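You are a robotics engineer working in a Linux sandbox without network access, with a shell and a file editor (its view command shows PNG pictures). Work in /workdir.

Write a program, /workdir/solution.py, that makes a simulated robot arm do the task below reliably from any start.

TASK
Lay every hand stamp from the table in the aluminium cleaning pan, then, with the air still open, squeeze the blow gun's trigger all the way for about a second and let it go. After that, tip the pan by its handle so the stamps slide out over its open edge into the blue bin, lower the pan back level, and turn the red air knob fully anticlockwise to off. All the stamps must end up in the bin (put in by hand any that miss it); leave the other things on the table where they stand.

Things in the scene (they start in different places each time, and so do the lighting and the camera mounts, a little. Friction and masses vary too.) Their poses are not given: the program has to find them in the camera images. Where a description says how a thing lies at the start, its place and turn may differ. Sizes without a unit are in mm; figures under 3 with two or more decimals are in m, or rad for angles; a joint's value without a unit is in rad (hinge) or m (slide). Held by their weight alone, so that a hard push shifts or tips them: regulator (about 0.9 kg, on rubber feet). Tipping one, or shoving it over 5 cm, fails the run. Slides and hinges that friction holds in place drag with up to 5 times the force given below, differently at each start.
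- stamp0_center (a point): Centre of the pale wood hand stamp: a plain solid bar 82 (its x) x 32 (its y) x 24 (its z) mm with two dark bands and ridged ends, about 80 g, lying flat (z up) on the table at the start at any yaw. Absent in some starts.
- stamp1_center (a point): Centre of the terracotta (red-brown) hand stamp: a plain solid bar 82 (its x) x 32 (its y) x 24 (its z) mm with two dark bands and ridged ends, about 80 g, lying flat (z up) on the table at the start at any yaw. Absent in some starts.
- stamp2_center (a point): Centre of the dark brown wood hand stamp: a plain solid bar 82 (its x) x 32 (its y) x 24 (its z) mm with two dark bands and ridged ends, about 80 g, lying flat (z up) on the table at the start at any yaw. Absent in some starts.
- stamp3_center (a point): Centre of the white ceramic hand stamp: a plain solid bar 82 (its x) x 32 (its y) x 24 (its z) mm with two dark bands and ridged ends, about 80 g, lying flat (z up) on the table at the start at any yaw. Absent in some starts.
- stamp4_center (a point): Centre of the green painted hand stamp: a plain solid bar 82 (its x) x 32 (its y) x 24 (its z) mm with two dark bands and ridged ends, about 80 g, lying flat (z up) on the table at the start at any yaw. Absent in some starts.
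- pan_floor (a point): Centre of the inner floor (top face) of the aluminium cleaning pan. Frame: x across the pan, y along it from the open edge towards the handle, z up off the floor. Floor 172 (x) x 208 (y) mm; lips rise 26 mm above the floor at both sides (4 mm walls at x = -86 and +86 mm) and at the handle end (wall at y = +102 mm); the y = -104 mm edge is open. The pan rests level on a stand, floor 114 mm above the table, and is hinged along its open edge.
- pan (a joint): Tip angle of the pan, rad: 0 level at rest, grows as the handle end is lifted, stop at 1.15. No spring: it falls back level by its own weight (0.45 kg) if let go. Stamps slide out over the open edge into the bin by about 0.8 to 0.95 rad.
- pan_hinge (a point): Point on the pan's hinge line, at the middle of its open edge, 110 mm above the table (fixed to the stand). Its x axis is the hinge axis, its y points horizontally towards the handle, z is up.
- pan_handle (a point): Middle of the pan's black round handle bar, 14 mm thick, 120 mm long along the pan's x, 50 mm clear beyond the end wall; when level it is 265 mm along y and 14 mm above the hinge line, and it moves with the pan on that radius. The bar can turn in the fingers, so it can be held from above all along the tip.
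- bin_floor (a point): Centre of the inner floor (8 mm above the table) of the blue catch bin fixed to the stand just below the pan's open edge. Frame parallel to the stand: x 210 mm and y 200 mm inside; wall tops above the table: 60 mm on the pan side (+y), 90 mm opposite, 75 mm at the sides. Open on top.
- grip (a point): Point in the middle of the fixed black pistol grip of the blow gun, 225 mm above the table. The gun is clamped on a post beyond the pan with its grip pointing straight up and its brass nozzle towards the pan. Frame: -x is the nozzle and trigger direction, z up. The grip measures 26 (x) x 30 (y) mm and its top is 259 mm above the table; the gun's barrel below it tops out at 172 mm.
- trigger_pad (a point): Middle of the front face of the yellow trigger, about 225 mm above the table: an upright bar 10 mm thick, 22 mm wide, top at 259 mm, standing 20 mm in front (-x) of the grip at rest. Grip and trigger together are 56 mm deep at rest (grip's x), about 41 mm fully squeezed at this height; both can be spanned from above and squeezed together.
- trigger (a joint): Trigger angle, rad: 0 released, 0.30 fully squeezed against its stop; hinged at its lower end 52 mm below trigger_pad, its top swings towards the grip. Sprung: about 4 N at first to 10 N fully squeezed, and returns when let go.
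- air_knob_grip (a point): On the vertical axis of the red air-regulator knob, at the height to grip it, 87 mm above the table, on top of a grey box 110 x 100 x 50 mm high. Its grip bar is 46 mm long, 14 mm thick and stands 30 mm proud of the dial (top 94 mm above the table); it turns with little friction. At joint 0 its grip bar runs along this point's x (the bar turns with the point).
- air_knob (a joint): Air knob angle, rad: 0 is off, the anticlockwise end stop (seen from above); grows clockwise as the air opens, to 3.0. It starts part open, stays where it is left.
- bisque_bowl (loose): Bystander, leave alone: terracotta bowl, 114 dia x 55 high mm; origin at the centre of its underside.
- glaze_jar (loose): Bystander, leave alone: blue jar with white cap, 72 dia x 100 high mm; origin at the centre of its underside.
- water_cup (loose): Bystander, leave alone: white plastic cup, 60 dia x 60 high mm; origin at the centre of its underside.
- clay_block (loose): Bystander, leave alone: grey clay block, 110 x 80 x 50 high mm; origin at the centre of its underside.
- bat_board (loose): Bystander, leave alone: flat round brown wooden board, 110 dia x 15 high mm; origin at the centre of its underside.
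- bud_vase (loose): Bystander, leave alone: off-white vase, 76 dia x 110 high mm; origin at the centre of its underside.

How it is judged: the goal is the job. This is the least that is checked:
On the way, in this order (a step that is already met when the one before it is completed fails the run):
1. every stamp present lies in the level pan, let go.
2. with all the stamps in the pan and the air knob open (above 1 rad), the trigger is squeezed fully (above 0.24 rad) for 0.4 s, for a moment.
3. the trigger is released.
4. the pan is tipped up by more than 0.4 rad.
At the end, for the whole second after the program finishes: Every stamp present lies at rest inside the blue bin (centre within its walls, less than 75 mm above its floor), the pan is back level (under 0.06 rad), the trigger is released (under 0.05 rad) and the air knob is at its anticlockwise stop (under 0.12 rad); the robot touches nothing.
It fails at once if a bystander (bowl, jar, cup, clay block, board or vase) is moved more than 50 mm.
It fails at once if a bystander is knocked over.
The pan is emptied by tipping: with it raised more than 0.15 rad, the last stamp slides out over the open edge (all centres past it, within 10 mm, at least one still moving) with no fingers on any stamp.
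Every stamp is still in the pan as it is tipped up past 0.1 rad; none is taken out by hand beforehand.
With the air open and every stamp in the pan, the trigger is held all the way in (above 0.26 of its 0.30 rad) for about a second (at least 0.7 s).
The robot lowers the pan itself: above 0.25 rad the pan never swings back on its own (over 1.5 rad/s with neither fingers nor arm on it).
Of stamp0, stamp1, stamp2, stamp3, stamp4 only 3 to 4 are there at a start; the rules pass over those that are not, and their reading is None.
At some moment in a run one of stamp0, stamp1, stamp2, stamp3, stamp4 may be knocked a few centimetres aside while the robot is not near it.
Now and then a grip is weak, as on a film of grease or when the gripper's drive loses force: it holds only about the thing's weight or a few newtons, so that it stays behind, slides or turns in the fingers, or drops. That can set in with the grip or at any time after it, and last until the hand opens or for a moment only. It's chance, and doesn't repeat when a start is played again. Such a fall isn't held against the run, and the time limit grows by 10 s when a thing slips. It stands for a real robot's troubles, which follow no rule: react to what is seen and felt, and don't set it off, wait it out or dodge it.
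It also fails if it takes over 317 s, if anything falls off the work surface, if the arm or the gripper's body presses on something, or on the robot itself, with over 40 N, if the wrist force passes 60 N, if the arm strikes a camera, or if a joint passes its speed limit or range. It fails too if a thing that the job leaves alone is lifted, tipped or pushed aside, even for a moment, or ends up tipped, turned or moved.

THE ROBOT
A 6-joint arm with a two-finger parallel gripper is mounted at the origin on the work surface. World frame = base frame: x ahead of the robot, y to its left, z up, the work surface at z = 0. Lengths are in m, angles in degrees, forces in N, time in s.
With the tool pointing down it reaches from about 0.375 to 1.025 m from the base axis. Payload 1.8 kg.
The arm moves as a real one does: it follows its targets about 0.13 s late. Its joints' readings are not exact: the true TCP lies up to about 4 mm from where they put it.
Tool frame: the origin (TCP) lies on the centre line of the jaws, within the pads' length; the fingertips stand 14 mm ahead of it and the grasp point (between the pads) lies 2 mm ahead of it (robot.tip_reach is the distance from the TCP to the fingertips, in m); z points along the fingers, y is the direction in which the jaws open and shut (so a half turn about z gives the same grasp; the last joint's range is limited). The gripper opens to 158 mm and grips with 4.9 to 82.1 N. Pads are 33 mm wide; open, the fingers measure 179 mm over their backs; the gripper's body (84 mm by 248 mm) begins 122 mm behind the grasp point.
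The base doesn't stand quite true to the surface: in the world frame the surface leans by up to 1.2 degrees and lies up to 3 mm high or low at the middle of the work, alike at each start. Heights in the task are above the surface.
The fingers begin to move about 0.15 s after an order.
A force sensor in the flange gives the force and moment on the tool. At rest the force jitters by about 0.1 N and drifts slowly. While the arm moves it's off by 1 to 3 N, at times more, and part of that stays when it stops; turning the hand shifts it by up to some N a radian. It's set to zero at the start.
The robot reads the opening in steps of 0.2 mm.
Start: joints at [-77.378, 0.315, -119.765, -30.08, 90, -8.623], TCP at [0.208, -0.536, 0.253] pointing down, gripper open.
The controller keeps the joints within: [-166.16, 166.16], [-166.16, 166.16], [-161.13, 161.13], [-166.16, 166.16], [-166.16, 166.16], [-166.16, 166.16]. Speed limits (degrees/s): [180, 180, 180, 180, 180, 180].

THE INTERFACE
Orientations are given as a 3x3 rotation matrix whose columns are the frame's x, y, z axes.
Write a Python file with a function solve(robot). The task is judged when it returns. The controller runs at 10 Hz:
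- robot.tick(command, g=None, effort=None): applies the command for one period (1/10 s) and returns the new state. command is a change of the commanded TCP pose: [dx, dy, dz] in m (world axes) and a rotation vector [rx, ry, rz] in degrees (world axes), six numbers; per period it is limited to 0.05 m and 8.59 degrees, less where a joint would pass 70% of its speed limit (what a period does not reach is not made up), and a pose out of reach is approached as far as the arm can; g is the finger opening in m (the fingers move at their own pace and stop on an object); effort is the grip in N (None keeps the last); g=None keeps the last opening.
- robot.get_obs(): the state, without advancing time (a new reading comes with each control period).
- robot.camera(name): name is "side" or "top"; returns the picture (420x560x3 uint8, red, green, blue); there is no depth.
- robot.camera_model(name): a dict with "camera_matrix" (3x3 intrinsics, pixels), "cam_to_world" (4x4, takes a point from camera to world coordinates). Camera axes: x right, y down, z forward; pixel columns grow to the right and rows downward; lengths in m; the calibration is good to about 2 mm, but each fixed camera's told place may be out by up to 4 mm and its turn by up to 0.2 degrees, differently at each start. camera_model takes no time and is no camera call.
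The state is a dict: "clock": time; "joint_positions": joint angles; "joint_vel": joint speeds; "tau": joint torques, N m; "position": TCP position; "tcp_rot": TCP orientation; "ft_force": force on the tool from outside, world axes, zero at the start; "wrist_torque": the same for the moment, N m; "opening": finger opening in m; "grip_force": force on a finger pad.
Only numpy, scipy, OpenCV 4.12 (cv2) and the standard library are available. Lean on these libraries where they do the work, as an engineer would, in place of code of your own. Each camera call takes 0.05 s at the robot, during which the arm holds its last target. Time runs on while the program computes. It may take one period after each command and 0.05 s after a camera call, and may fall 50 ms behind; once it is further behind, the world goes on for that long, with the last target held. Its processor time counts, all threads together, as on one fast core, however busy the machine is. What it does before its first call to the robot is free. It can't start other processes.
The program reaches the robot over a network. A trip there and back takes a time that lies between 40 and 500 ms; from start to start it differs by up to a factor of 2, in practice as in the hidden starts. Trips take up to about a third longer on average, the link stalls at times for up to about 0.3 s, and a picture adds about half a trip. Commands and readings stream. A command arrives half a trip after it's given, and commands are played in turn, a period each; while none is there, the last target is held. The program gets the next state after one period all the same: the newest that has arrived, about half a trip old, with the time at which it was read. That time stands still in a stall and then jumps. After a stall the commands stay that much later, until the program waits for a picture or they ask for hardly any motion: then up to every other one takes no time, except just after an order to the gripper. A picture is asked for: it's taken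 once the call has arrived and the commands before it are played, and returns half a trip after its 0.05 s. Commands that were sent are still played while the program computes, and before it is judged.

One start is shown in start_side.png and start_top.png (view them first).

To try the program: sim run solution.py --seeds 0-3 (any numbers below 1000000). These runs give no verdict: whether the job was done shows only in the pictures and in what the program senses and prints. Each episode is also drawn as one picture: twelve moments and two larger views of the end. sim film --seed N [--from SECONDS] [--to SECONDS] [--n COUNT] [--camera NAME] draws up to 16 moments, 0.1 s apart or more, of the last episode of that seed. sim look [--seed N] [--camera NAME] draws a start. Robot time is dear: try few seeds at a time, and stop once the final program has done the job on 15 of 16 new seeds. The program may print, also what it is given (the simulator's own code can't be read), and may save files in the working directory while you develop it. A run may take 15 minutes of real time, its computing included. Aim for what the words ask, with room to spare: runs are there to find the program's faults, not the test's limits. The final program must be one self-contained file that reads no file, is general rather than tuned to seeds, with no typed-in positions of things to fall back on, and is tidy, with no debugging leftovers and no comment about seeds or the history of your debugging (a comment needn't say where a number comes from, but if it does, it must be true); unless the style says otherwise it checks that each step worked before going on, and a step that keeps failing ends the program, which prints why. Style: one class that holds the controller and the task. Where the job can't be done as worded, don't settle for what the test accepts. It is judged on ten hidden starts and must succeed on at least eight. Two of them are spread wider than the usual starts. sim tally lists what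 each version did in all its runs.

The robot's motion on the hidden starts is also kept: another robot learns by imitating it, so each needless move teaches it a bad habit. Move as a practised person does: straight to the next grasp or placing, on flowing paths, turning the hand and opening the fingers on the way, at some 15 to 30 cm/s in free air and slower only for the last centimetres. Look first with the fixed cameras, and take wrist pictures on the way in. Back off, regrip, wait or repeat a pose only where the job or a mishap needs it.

View /workdir/start_side.png

View /workdir/start_top.png

```bash
cd /workdir; ls -la; sim --help; sim run --help; sim look --help; sim film --help; nproc; python3 -V
```

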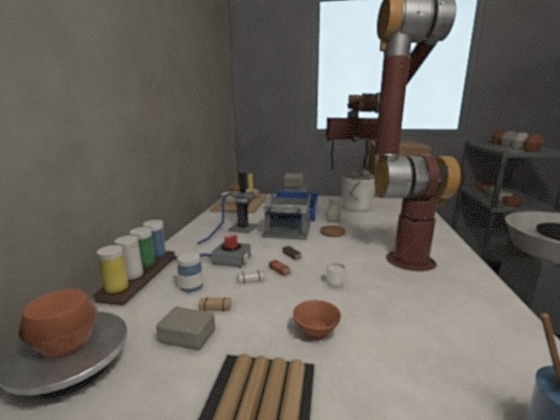

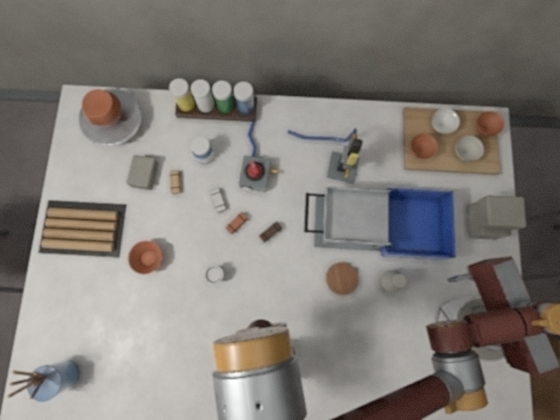

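```text
total 616
drwxr-xr-x  3 agent agent   4096 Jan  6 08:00 .
drwxr-xr-x 23 root  root    4096 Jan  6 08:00 ..
drwxr-xr-x  2 agent agent   4096 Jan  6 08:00 pics
-rw-r--r--  1 agent agent 329998 Jan  1  1970 start_side.png
-rw-r--r--  1 agent agent 284214 Jan  1  1970 start_top.png
usage: sim [-h] {run,look,film,tally} ...

positional arguments:
  {run,look,film,tally}

options:
  -h, --help            show this help message and exit
usage: sim run [-h] [--seeds SEEDS] [--film] program

positional arguments:
  program

options:
  -h, --help     show this help message and exit
  --seeds SEEDS
  --film
usage: sim look [-h] [--seed SEED] [--camera CAMERA]

options:
  -h, --help       show this help message and exit
  --seed SEED
  --camera CAMERA
usage: sim film [-h] [--seed SEED] [--from START] [--to STOP] [--n N]
                [--camera CAMERA]

options:
  -h, --help       show this help message and exit
  --seed SEED
  --from START
  --to STOP
  --n N
  --camera CAMERA
4
Python 3.13.15
```

```bash
cd /workdir; sim look --seed 1; sim look --seed 2 --camera top; ls pics; sim tally; python3 -c "
import cv2
for n in ['top','side']:
    a=cv2.imread(f'start_{n}.png'); cv2.imwrite(f'/tmp/{n}3.png',cv2.resize(a,None,fx=3,fy=3,interpolation=cv2.INTER_CUBIC))
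"
```

View /tmp/top3.png

View /tmp/side3.png

```text
picture: /workdir/pics/look_1.png
picture: /workdir/pics/look_2.png
look_1.png
look_2.png
no runs yet
```

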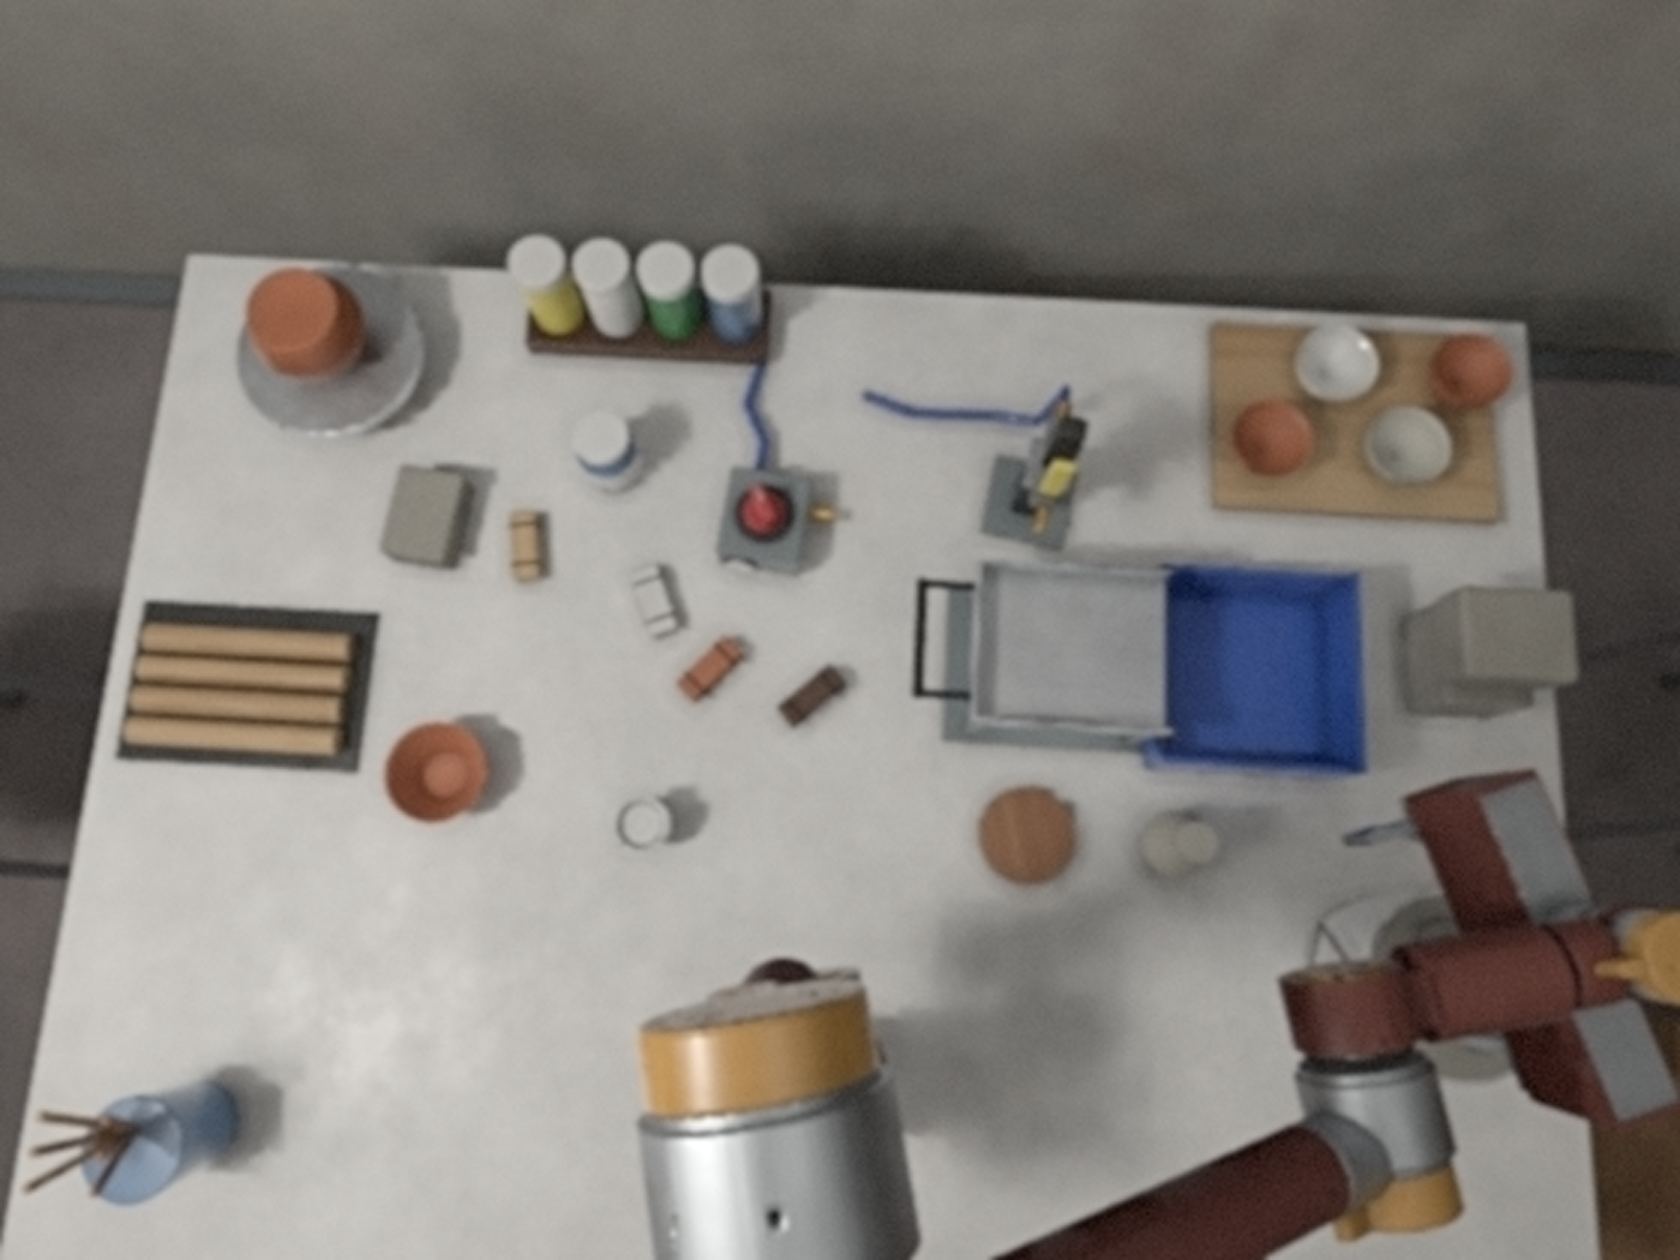

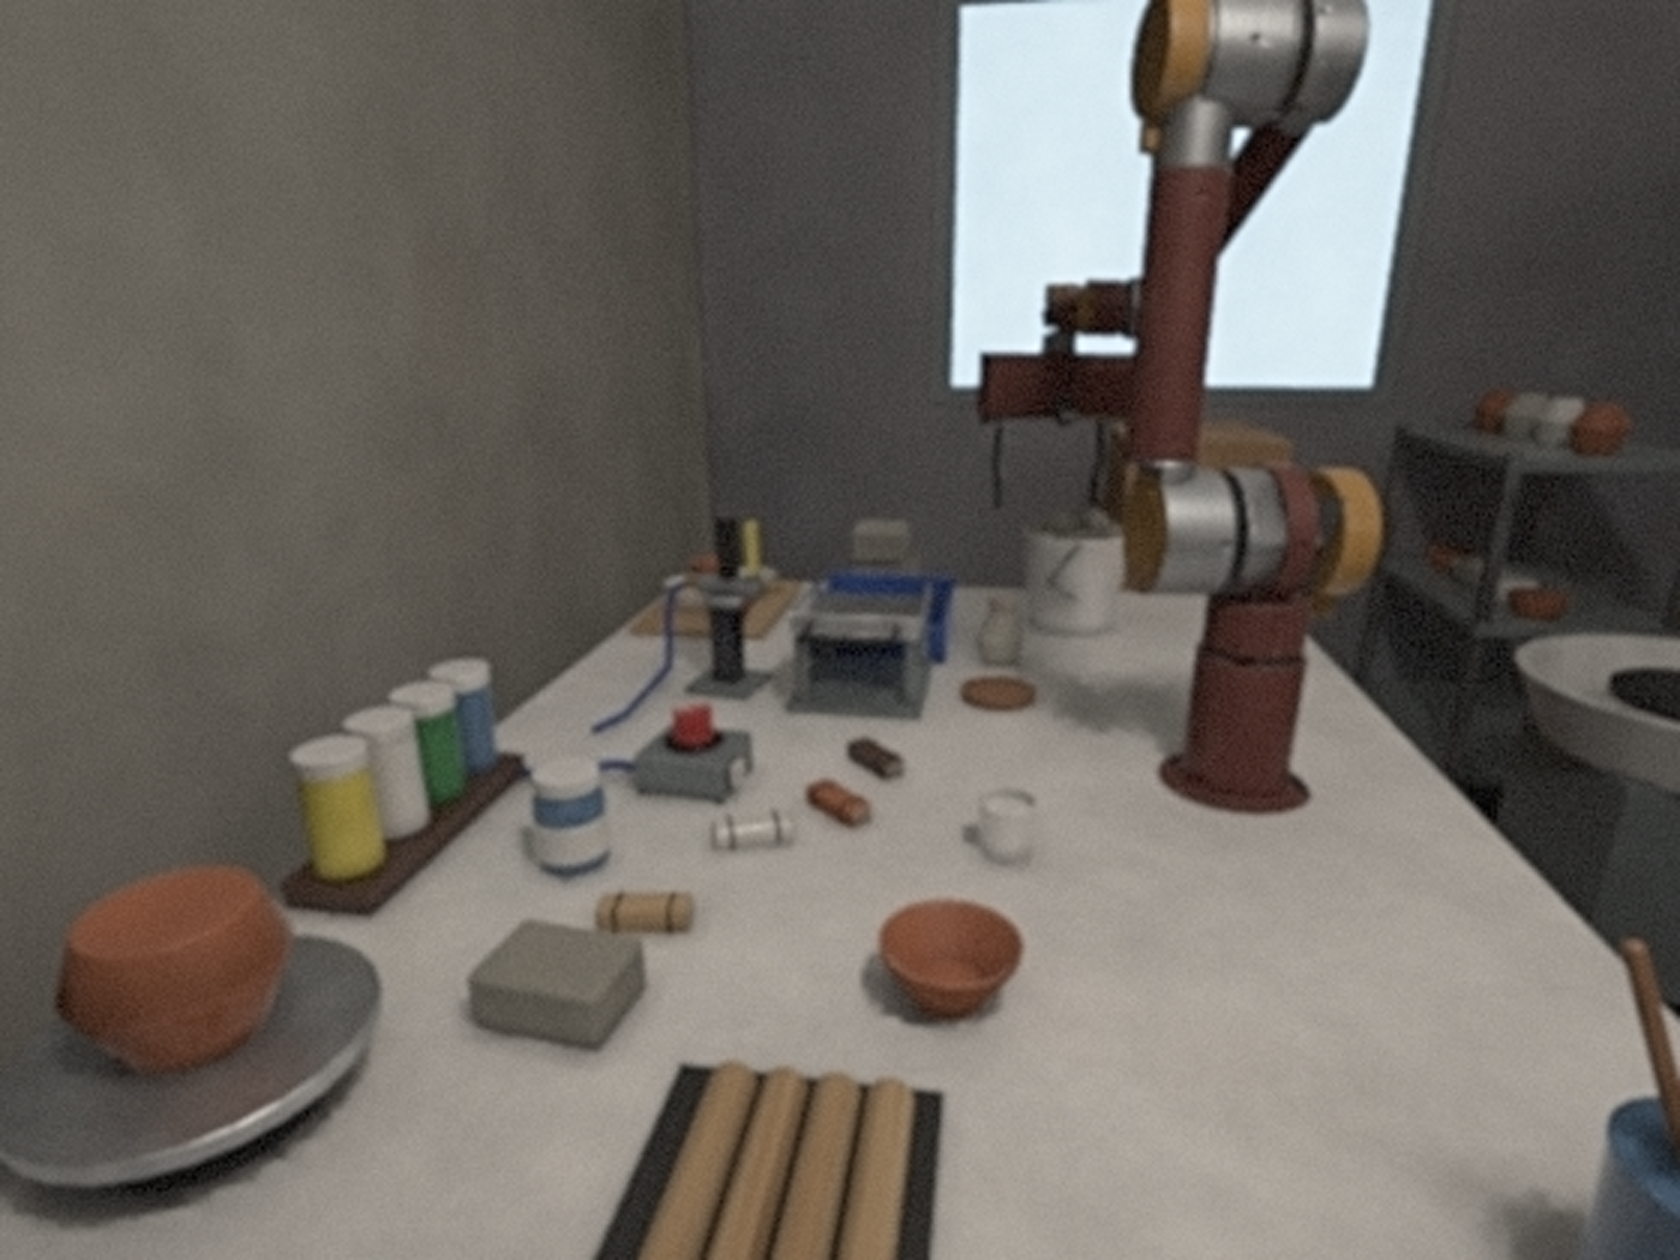

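```bash
cd /workdir; mkdir -p data; cat > cap.py <<'E'
import numpy as np, pickle, time, os
def solve(robot):
    d={'obs':robot.get_obs()}
    for n in ('top','side'):
        d[n]=[robot.camera(n) for _ in range(2)]; d[n+'_m']=robot.camera_model(n)
    k=len(os.listdir('/workdir/data'))
    name='/workdir/data/c_%d.pkl'%(int(d['top'][0].sum()))
    pickle.dump(d,open(name,'wb'))
    np.set_printoptions(precision=4,suppress=True)
    print(name,robot.tip_reach,[a for a in dir(robot) if a[0]!='_'])
    print(d['obs'],d['top_m'],d['side_m'],robot.get_obs()['clock'])
E
time sim run cap.py --seeds 0-1; ls data pics
```

View /workdir/pics/look_1.png

View /workdir/pics/look_2.png

```text
seed 0: ran (1.82 s)
  peaks (forces smoothed over 0.04 s; joint_speed as a share of its limit): {'wrist_N': 0.23, 'joint_speed': 0.0}
  printed:
    /workdir/data/c_88485727.pkl 0.014 ['PlanningError', 'camera', 'camera_model', 'get_obs', 'tick', 'tip_reach']
    {'clock': 0.0, 'joint_positions': array([ -77.3864,    0.6028, -119.7768,  -29.7019,   89.9943,   -8.6275]), 'joint_vel': array([-0.1865, -0.0034,  0.0997, -0.018 , -0.4187,  0.0064]), 'tau': array([  0.5024, -24.8502,  30.7075,  -5.4943,   0.0256,   0.0204]), 'position': array([ 0.2078, -0.5337,  0.2482]), 'tcp_rot': array([[ 0.3623, -0.9321, -0.0027],
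           [-0.932 , -0.3623,  0.0115],
           [-0.0117, -0.0017, -0.9999]]), 'ft_force': array([0., 0., 0.]), 'wrist_torque': array([-0.    , -0.0007,  0.0004]), 'grip_force': 0.0, 'opening': 0.157979} {'camera_matrix': array([[369.9434,   0.    , 273.7434],
           [  0.    , 369.9434, 212.4835],
           [  0.    ,   0.    ,   1.    ]]), 'cam_to_world': array([[-0.0238, -0.9802,  0.1964,  0.2343],
           [-0.9997,  0.0223, -0.0103,  0.0194],
           [ 0.0057, -0.1966, -0.9805,  1.2685],
           [ 0.    ,  0.    ,  0.    ,  1.    ]])} {'camera_matrix': array([[319.0825,   0.    , 284.8308],
           [  0.    , 319.0825, 212.7838],
           [  0.    ,   0.    ,   1.    ]]), 'cam_to_world': array([[-0.9832, -0.0839,  0.1621,  0.2755],
           [-0.1794,  0.2797, -0.9432,  1.0943],
           [ 0.0338, -0.9564, -0.2901,  0.4808],
           [ 0.    ,  0.    ,  0.    ,  1.    ]])} 0.5
seed 1: ran (2.07 s)
  peaks (forces smoothed over 0.04 s; joint_speed as a share of its limit): {'wrist_N': 0.23, 'joint_speed': 0.0}
  printed:
    /workdir/data/c_89480566.pkl 0.014 ['PlanningError', 'camera', 'camera_model', 'get_obs', 'tick', 'tip_reach']
    {'clock': 0.0, 'joint_positions': array([ -77.3844,    0.6046, -119.7796,  -29.7039,   89.9948,   -8.6222]), 'joint_vel': array([-0.2187,  0.0193,  0.1065, -0.0006, -0.3291,  0.047 ]), 'tau': array([  0.5133, -24.9158,  30.7322,  -5.4869,   0.081 ,   0.047 ]), 'position': array([ 0.2078, -0.5337,  0.2482]), 'tcp_rot': array([[ 0.3622, -0.9321, -0.0027],
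           [-0.932 , -0.3622,  0.0116],
           [-0.0118, -0.0017, -0.9999]]), 'ft_force': array([0., 0., 0.]), 'wrist_torque': array([0.0078, 0.0052, 0.0029]), 'grip_force': 0.0, 'opening': 0.157979} {'camera_matrix': array([[369.9434,   0.    , 273.7434],
           [  0.    , 369.9434, 212.4835],
           [  0.    ,   0.    ,   1.    ]]), 'cam_to_world': array([[-0.0399, -0.9782,  0.204 ,  0.2197],
           [-0.9992,  0.0392, -0.0079,  0.0294],
           [-0.0003, -0.2041, -0.9789,  1.2913],
           [ 0.    ,  0.    ,  0.    ,  1.    ]])} {'camera_matrix': array([[319.0825,   0.    , 284.8308],
           [  0.    , 319.0825, 212.7838],
           [  0.    ,   0.    ,   1.    ]]), 'cam_to_world': array([[-0.9865, -0.0437,  0.1581,  0.2752],
           [-0.1639,  0.2968, -0.9408,  1.1089],
           [-0.0058, -0.9539, -0.2999,  0.4949],
           [ 0.    ,  0.    ,  0.    ,  1.    ]])} 0.725
2 run
data:
c_88485727.pkl
c_89480566.pkl

pics:
look_1.png
look_2.png

real	0m5.316s
user	0m0.042s
sys	0m0.008s
```

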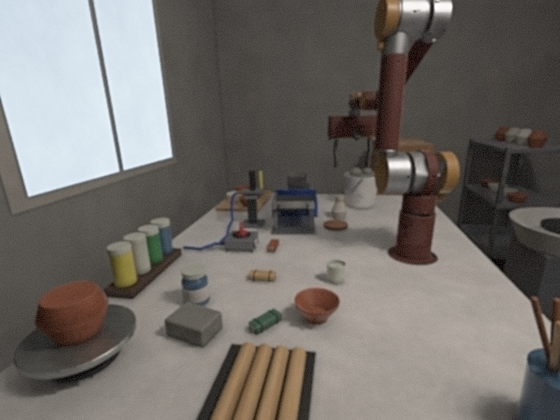

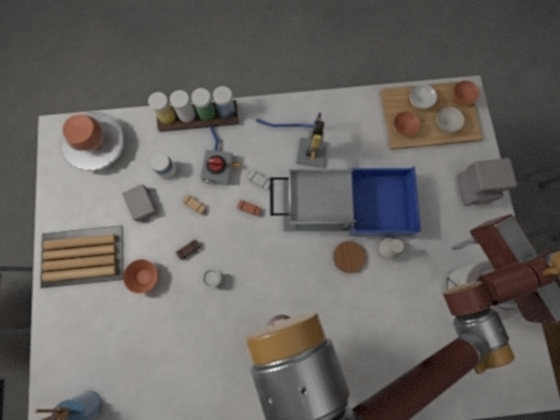

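```bash
cd /workdir; cat > cap.py <<'E'
import numpy as np, pickle
def solve(robot):
    d={'obs':robot.get_obs()}
    for n in ('top','side'):
        d[n]=[robot.camera(n) for _ in range(2)]; d[n+'_m']=robot.camera_model(n)
    name='/workdir/data/c_%d.pkl'%(int(d['top'][0].sum()))
    pickle.dump(d,open(name,'wb'))
    print(name)
E
mv data/c_88485727.pkl data/s0.pkl; mv data/c_89480566.pkl data/s1.pkl
sim run cap.py --seeds 2-31 > cap.log; python3 - <<'E'
import re,os
t=open('cap.log').read()
for s,n in re.findall(r'seed (\d+):.*?(/workdir/data/c_\d+.pkl)',t,re.S): os.rename(n,f'data/s{s}.pkl')
print(re.findall(r'ran \((.*?) s',t))
import pickle,cv2,numpy as np
for b in range(2):
  ims=[]
  for s in range(16*b,16*b+16):
    d=pickle.load(open(f'data/s{s}.pkl','rb')); a=d['top'][0][70:320,60:510,::-1].copy(); cv2.putText(a,str(s),(5,20),0,.7,(0,0,255),2); ims.append(a)
  cv2.imwrite(f'/tmp/m{b}.png',np.vstack([np.hstack(ims[i*4:i*4+4]) for i in range(4)]))
E
```

View /tmp/m0.png

View /tmp/m1.png

```text
['2.15', '1.9', '1.94', '2.13', '2.12', '1.88', '1.98', '1.92', '1.87', '1.97', '1.99', '1.87', '1.92', '2.09', '1.91', '1.85', '1.85', '2.14', '2.0', '1.84', '1.99', '2.02', '2.0', '1.89', '1.86', '2.0', '2.03', '1.85', '1.95', '1.95']
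```

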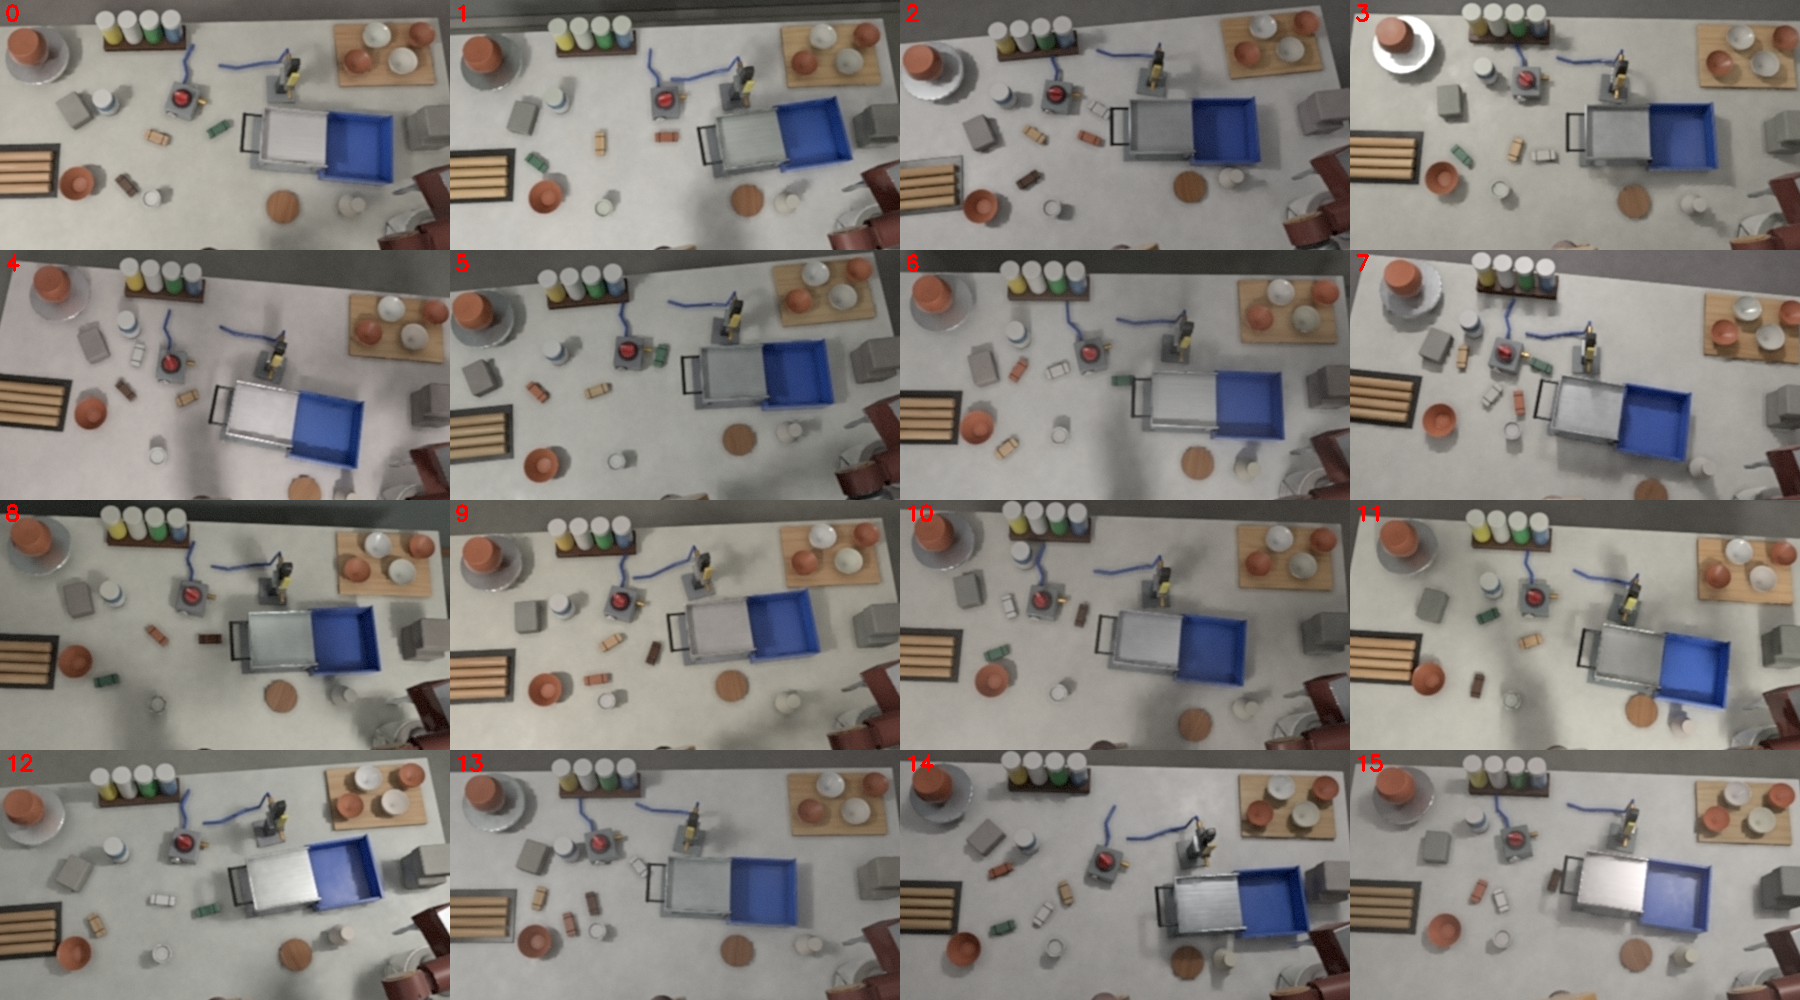

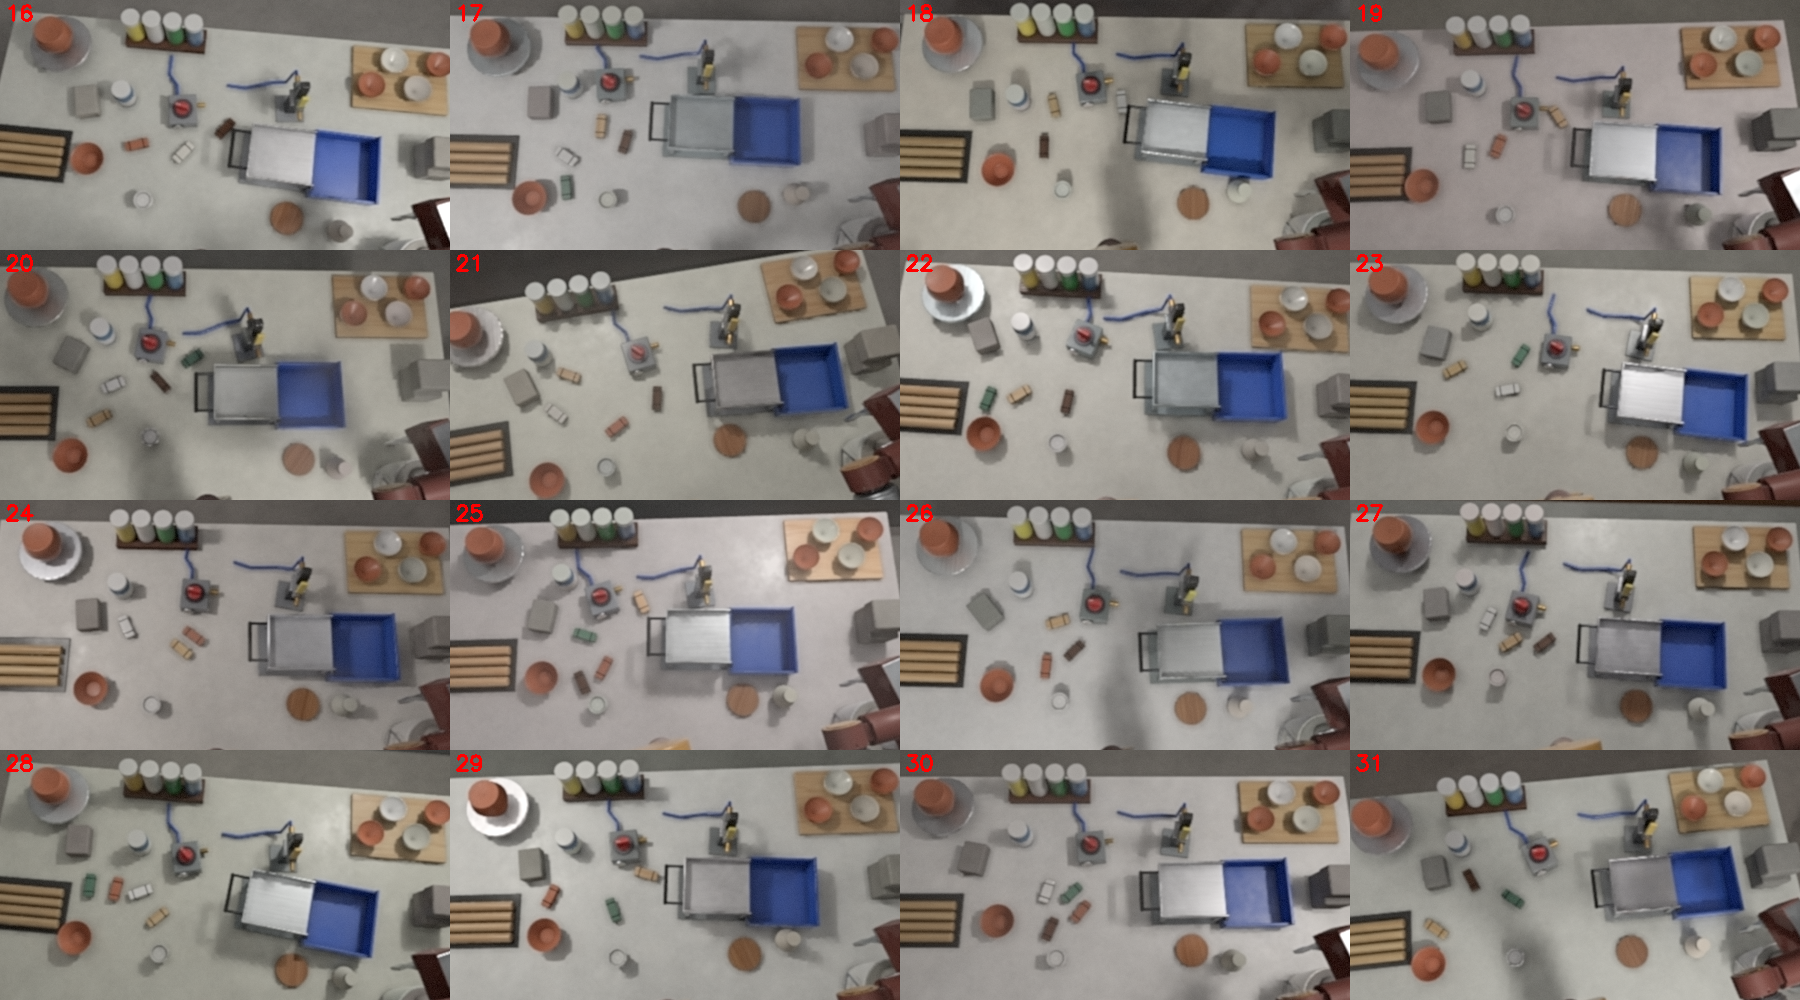

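```bash
cd /workdir; cat > util.py <<'E'
import pickle,cv2,numpy as np
np.set_printoptions(precision=4,suppress=True,linewidth=160)
def load(s): return pickle.load(open(f'/workdir/data/s{s}.pkl','rb'))
def proj(m,P):
    T=m['cam_to_world'];K=m['camera_matrix'];c=(np.asarray(P,float)-T[:3,3])@T[:3,:3]
    return c[...,:2]/c[...,2:]*K[0,0]+K[:2,2]
def back(m,uv,z):
    T=m['cam_to_world'];K=m['camera_matrix'];d=T[:3,:3]@np.r_[(np.array(uv)-K[:2,2])/K[0,0],1]
    return T[:3,3]+d*(z-T[2,3])/d[2]
def crop(im,c,w,h,f):
    M=np.array([[f,0,-(c[0]-w/2)*f],[0,f,-(c[1]-h/2)*f]],float)
    return cv2.warpAffine(im.astype(np.float32),M,(int(w*f),int(h*f)),flags=cv2.INTER_CUBIC).clip(0,255).astype(np.uint8)
def grid(ims,n,name):
    ims=list(ims)
    while len(ims)%n: ims.append(ims[0]*0)
    cv2.imwrite(name,np.vstack([np.hstack(ims[i:i+n]) for i in range(0,len(ims),n)])[...,::-1])
E
python3 - <<'E'
from util import *
a=[];b=[]
for s in (0,3,14,21):
    d=load(s)
    t=np.mean(d['top'],0); sd=np.mean(d['side'],0)
    print(np.std(d['top'][0].astype(float)-d['top'][1])/1.41)
    a.append(crop(t,proj(d['top_m'],[.63,-.1,.1]),250,150,3.8))
    b.append(crop(sd,proj(d['side_m'],[.62,0,.08]),150,110,6))
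grid(a,2,'/tmp/a.png');grid(b,2,'/tmp/b.png')
E
```

View /tmp/a.png

View /tmp/b.png

```text
1.4978480607989668
1.591817490975404
1.8611408256037398
1.7250056001900087
```

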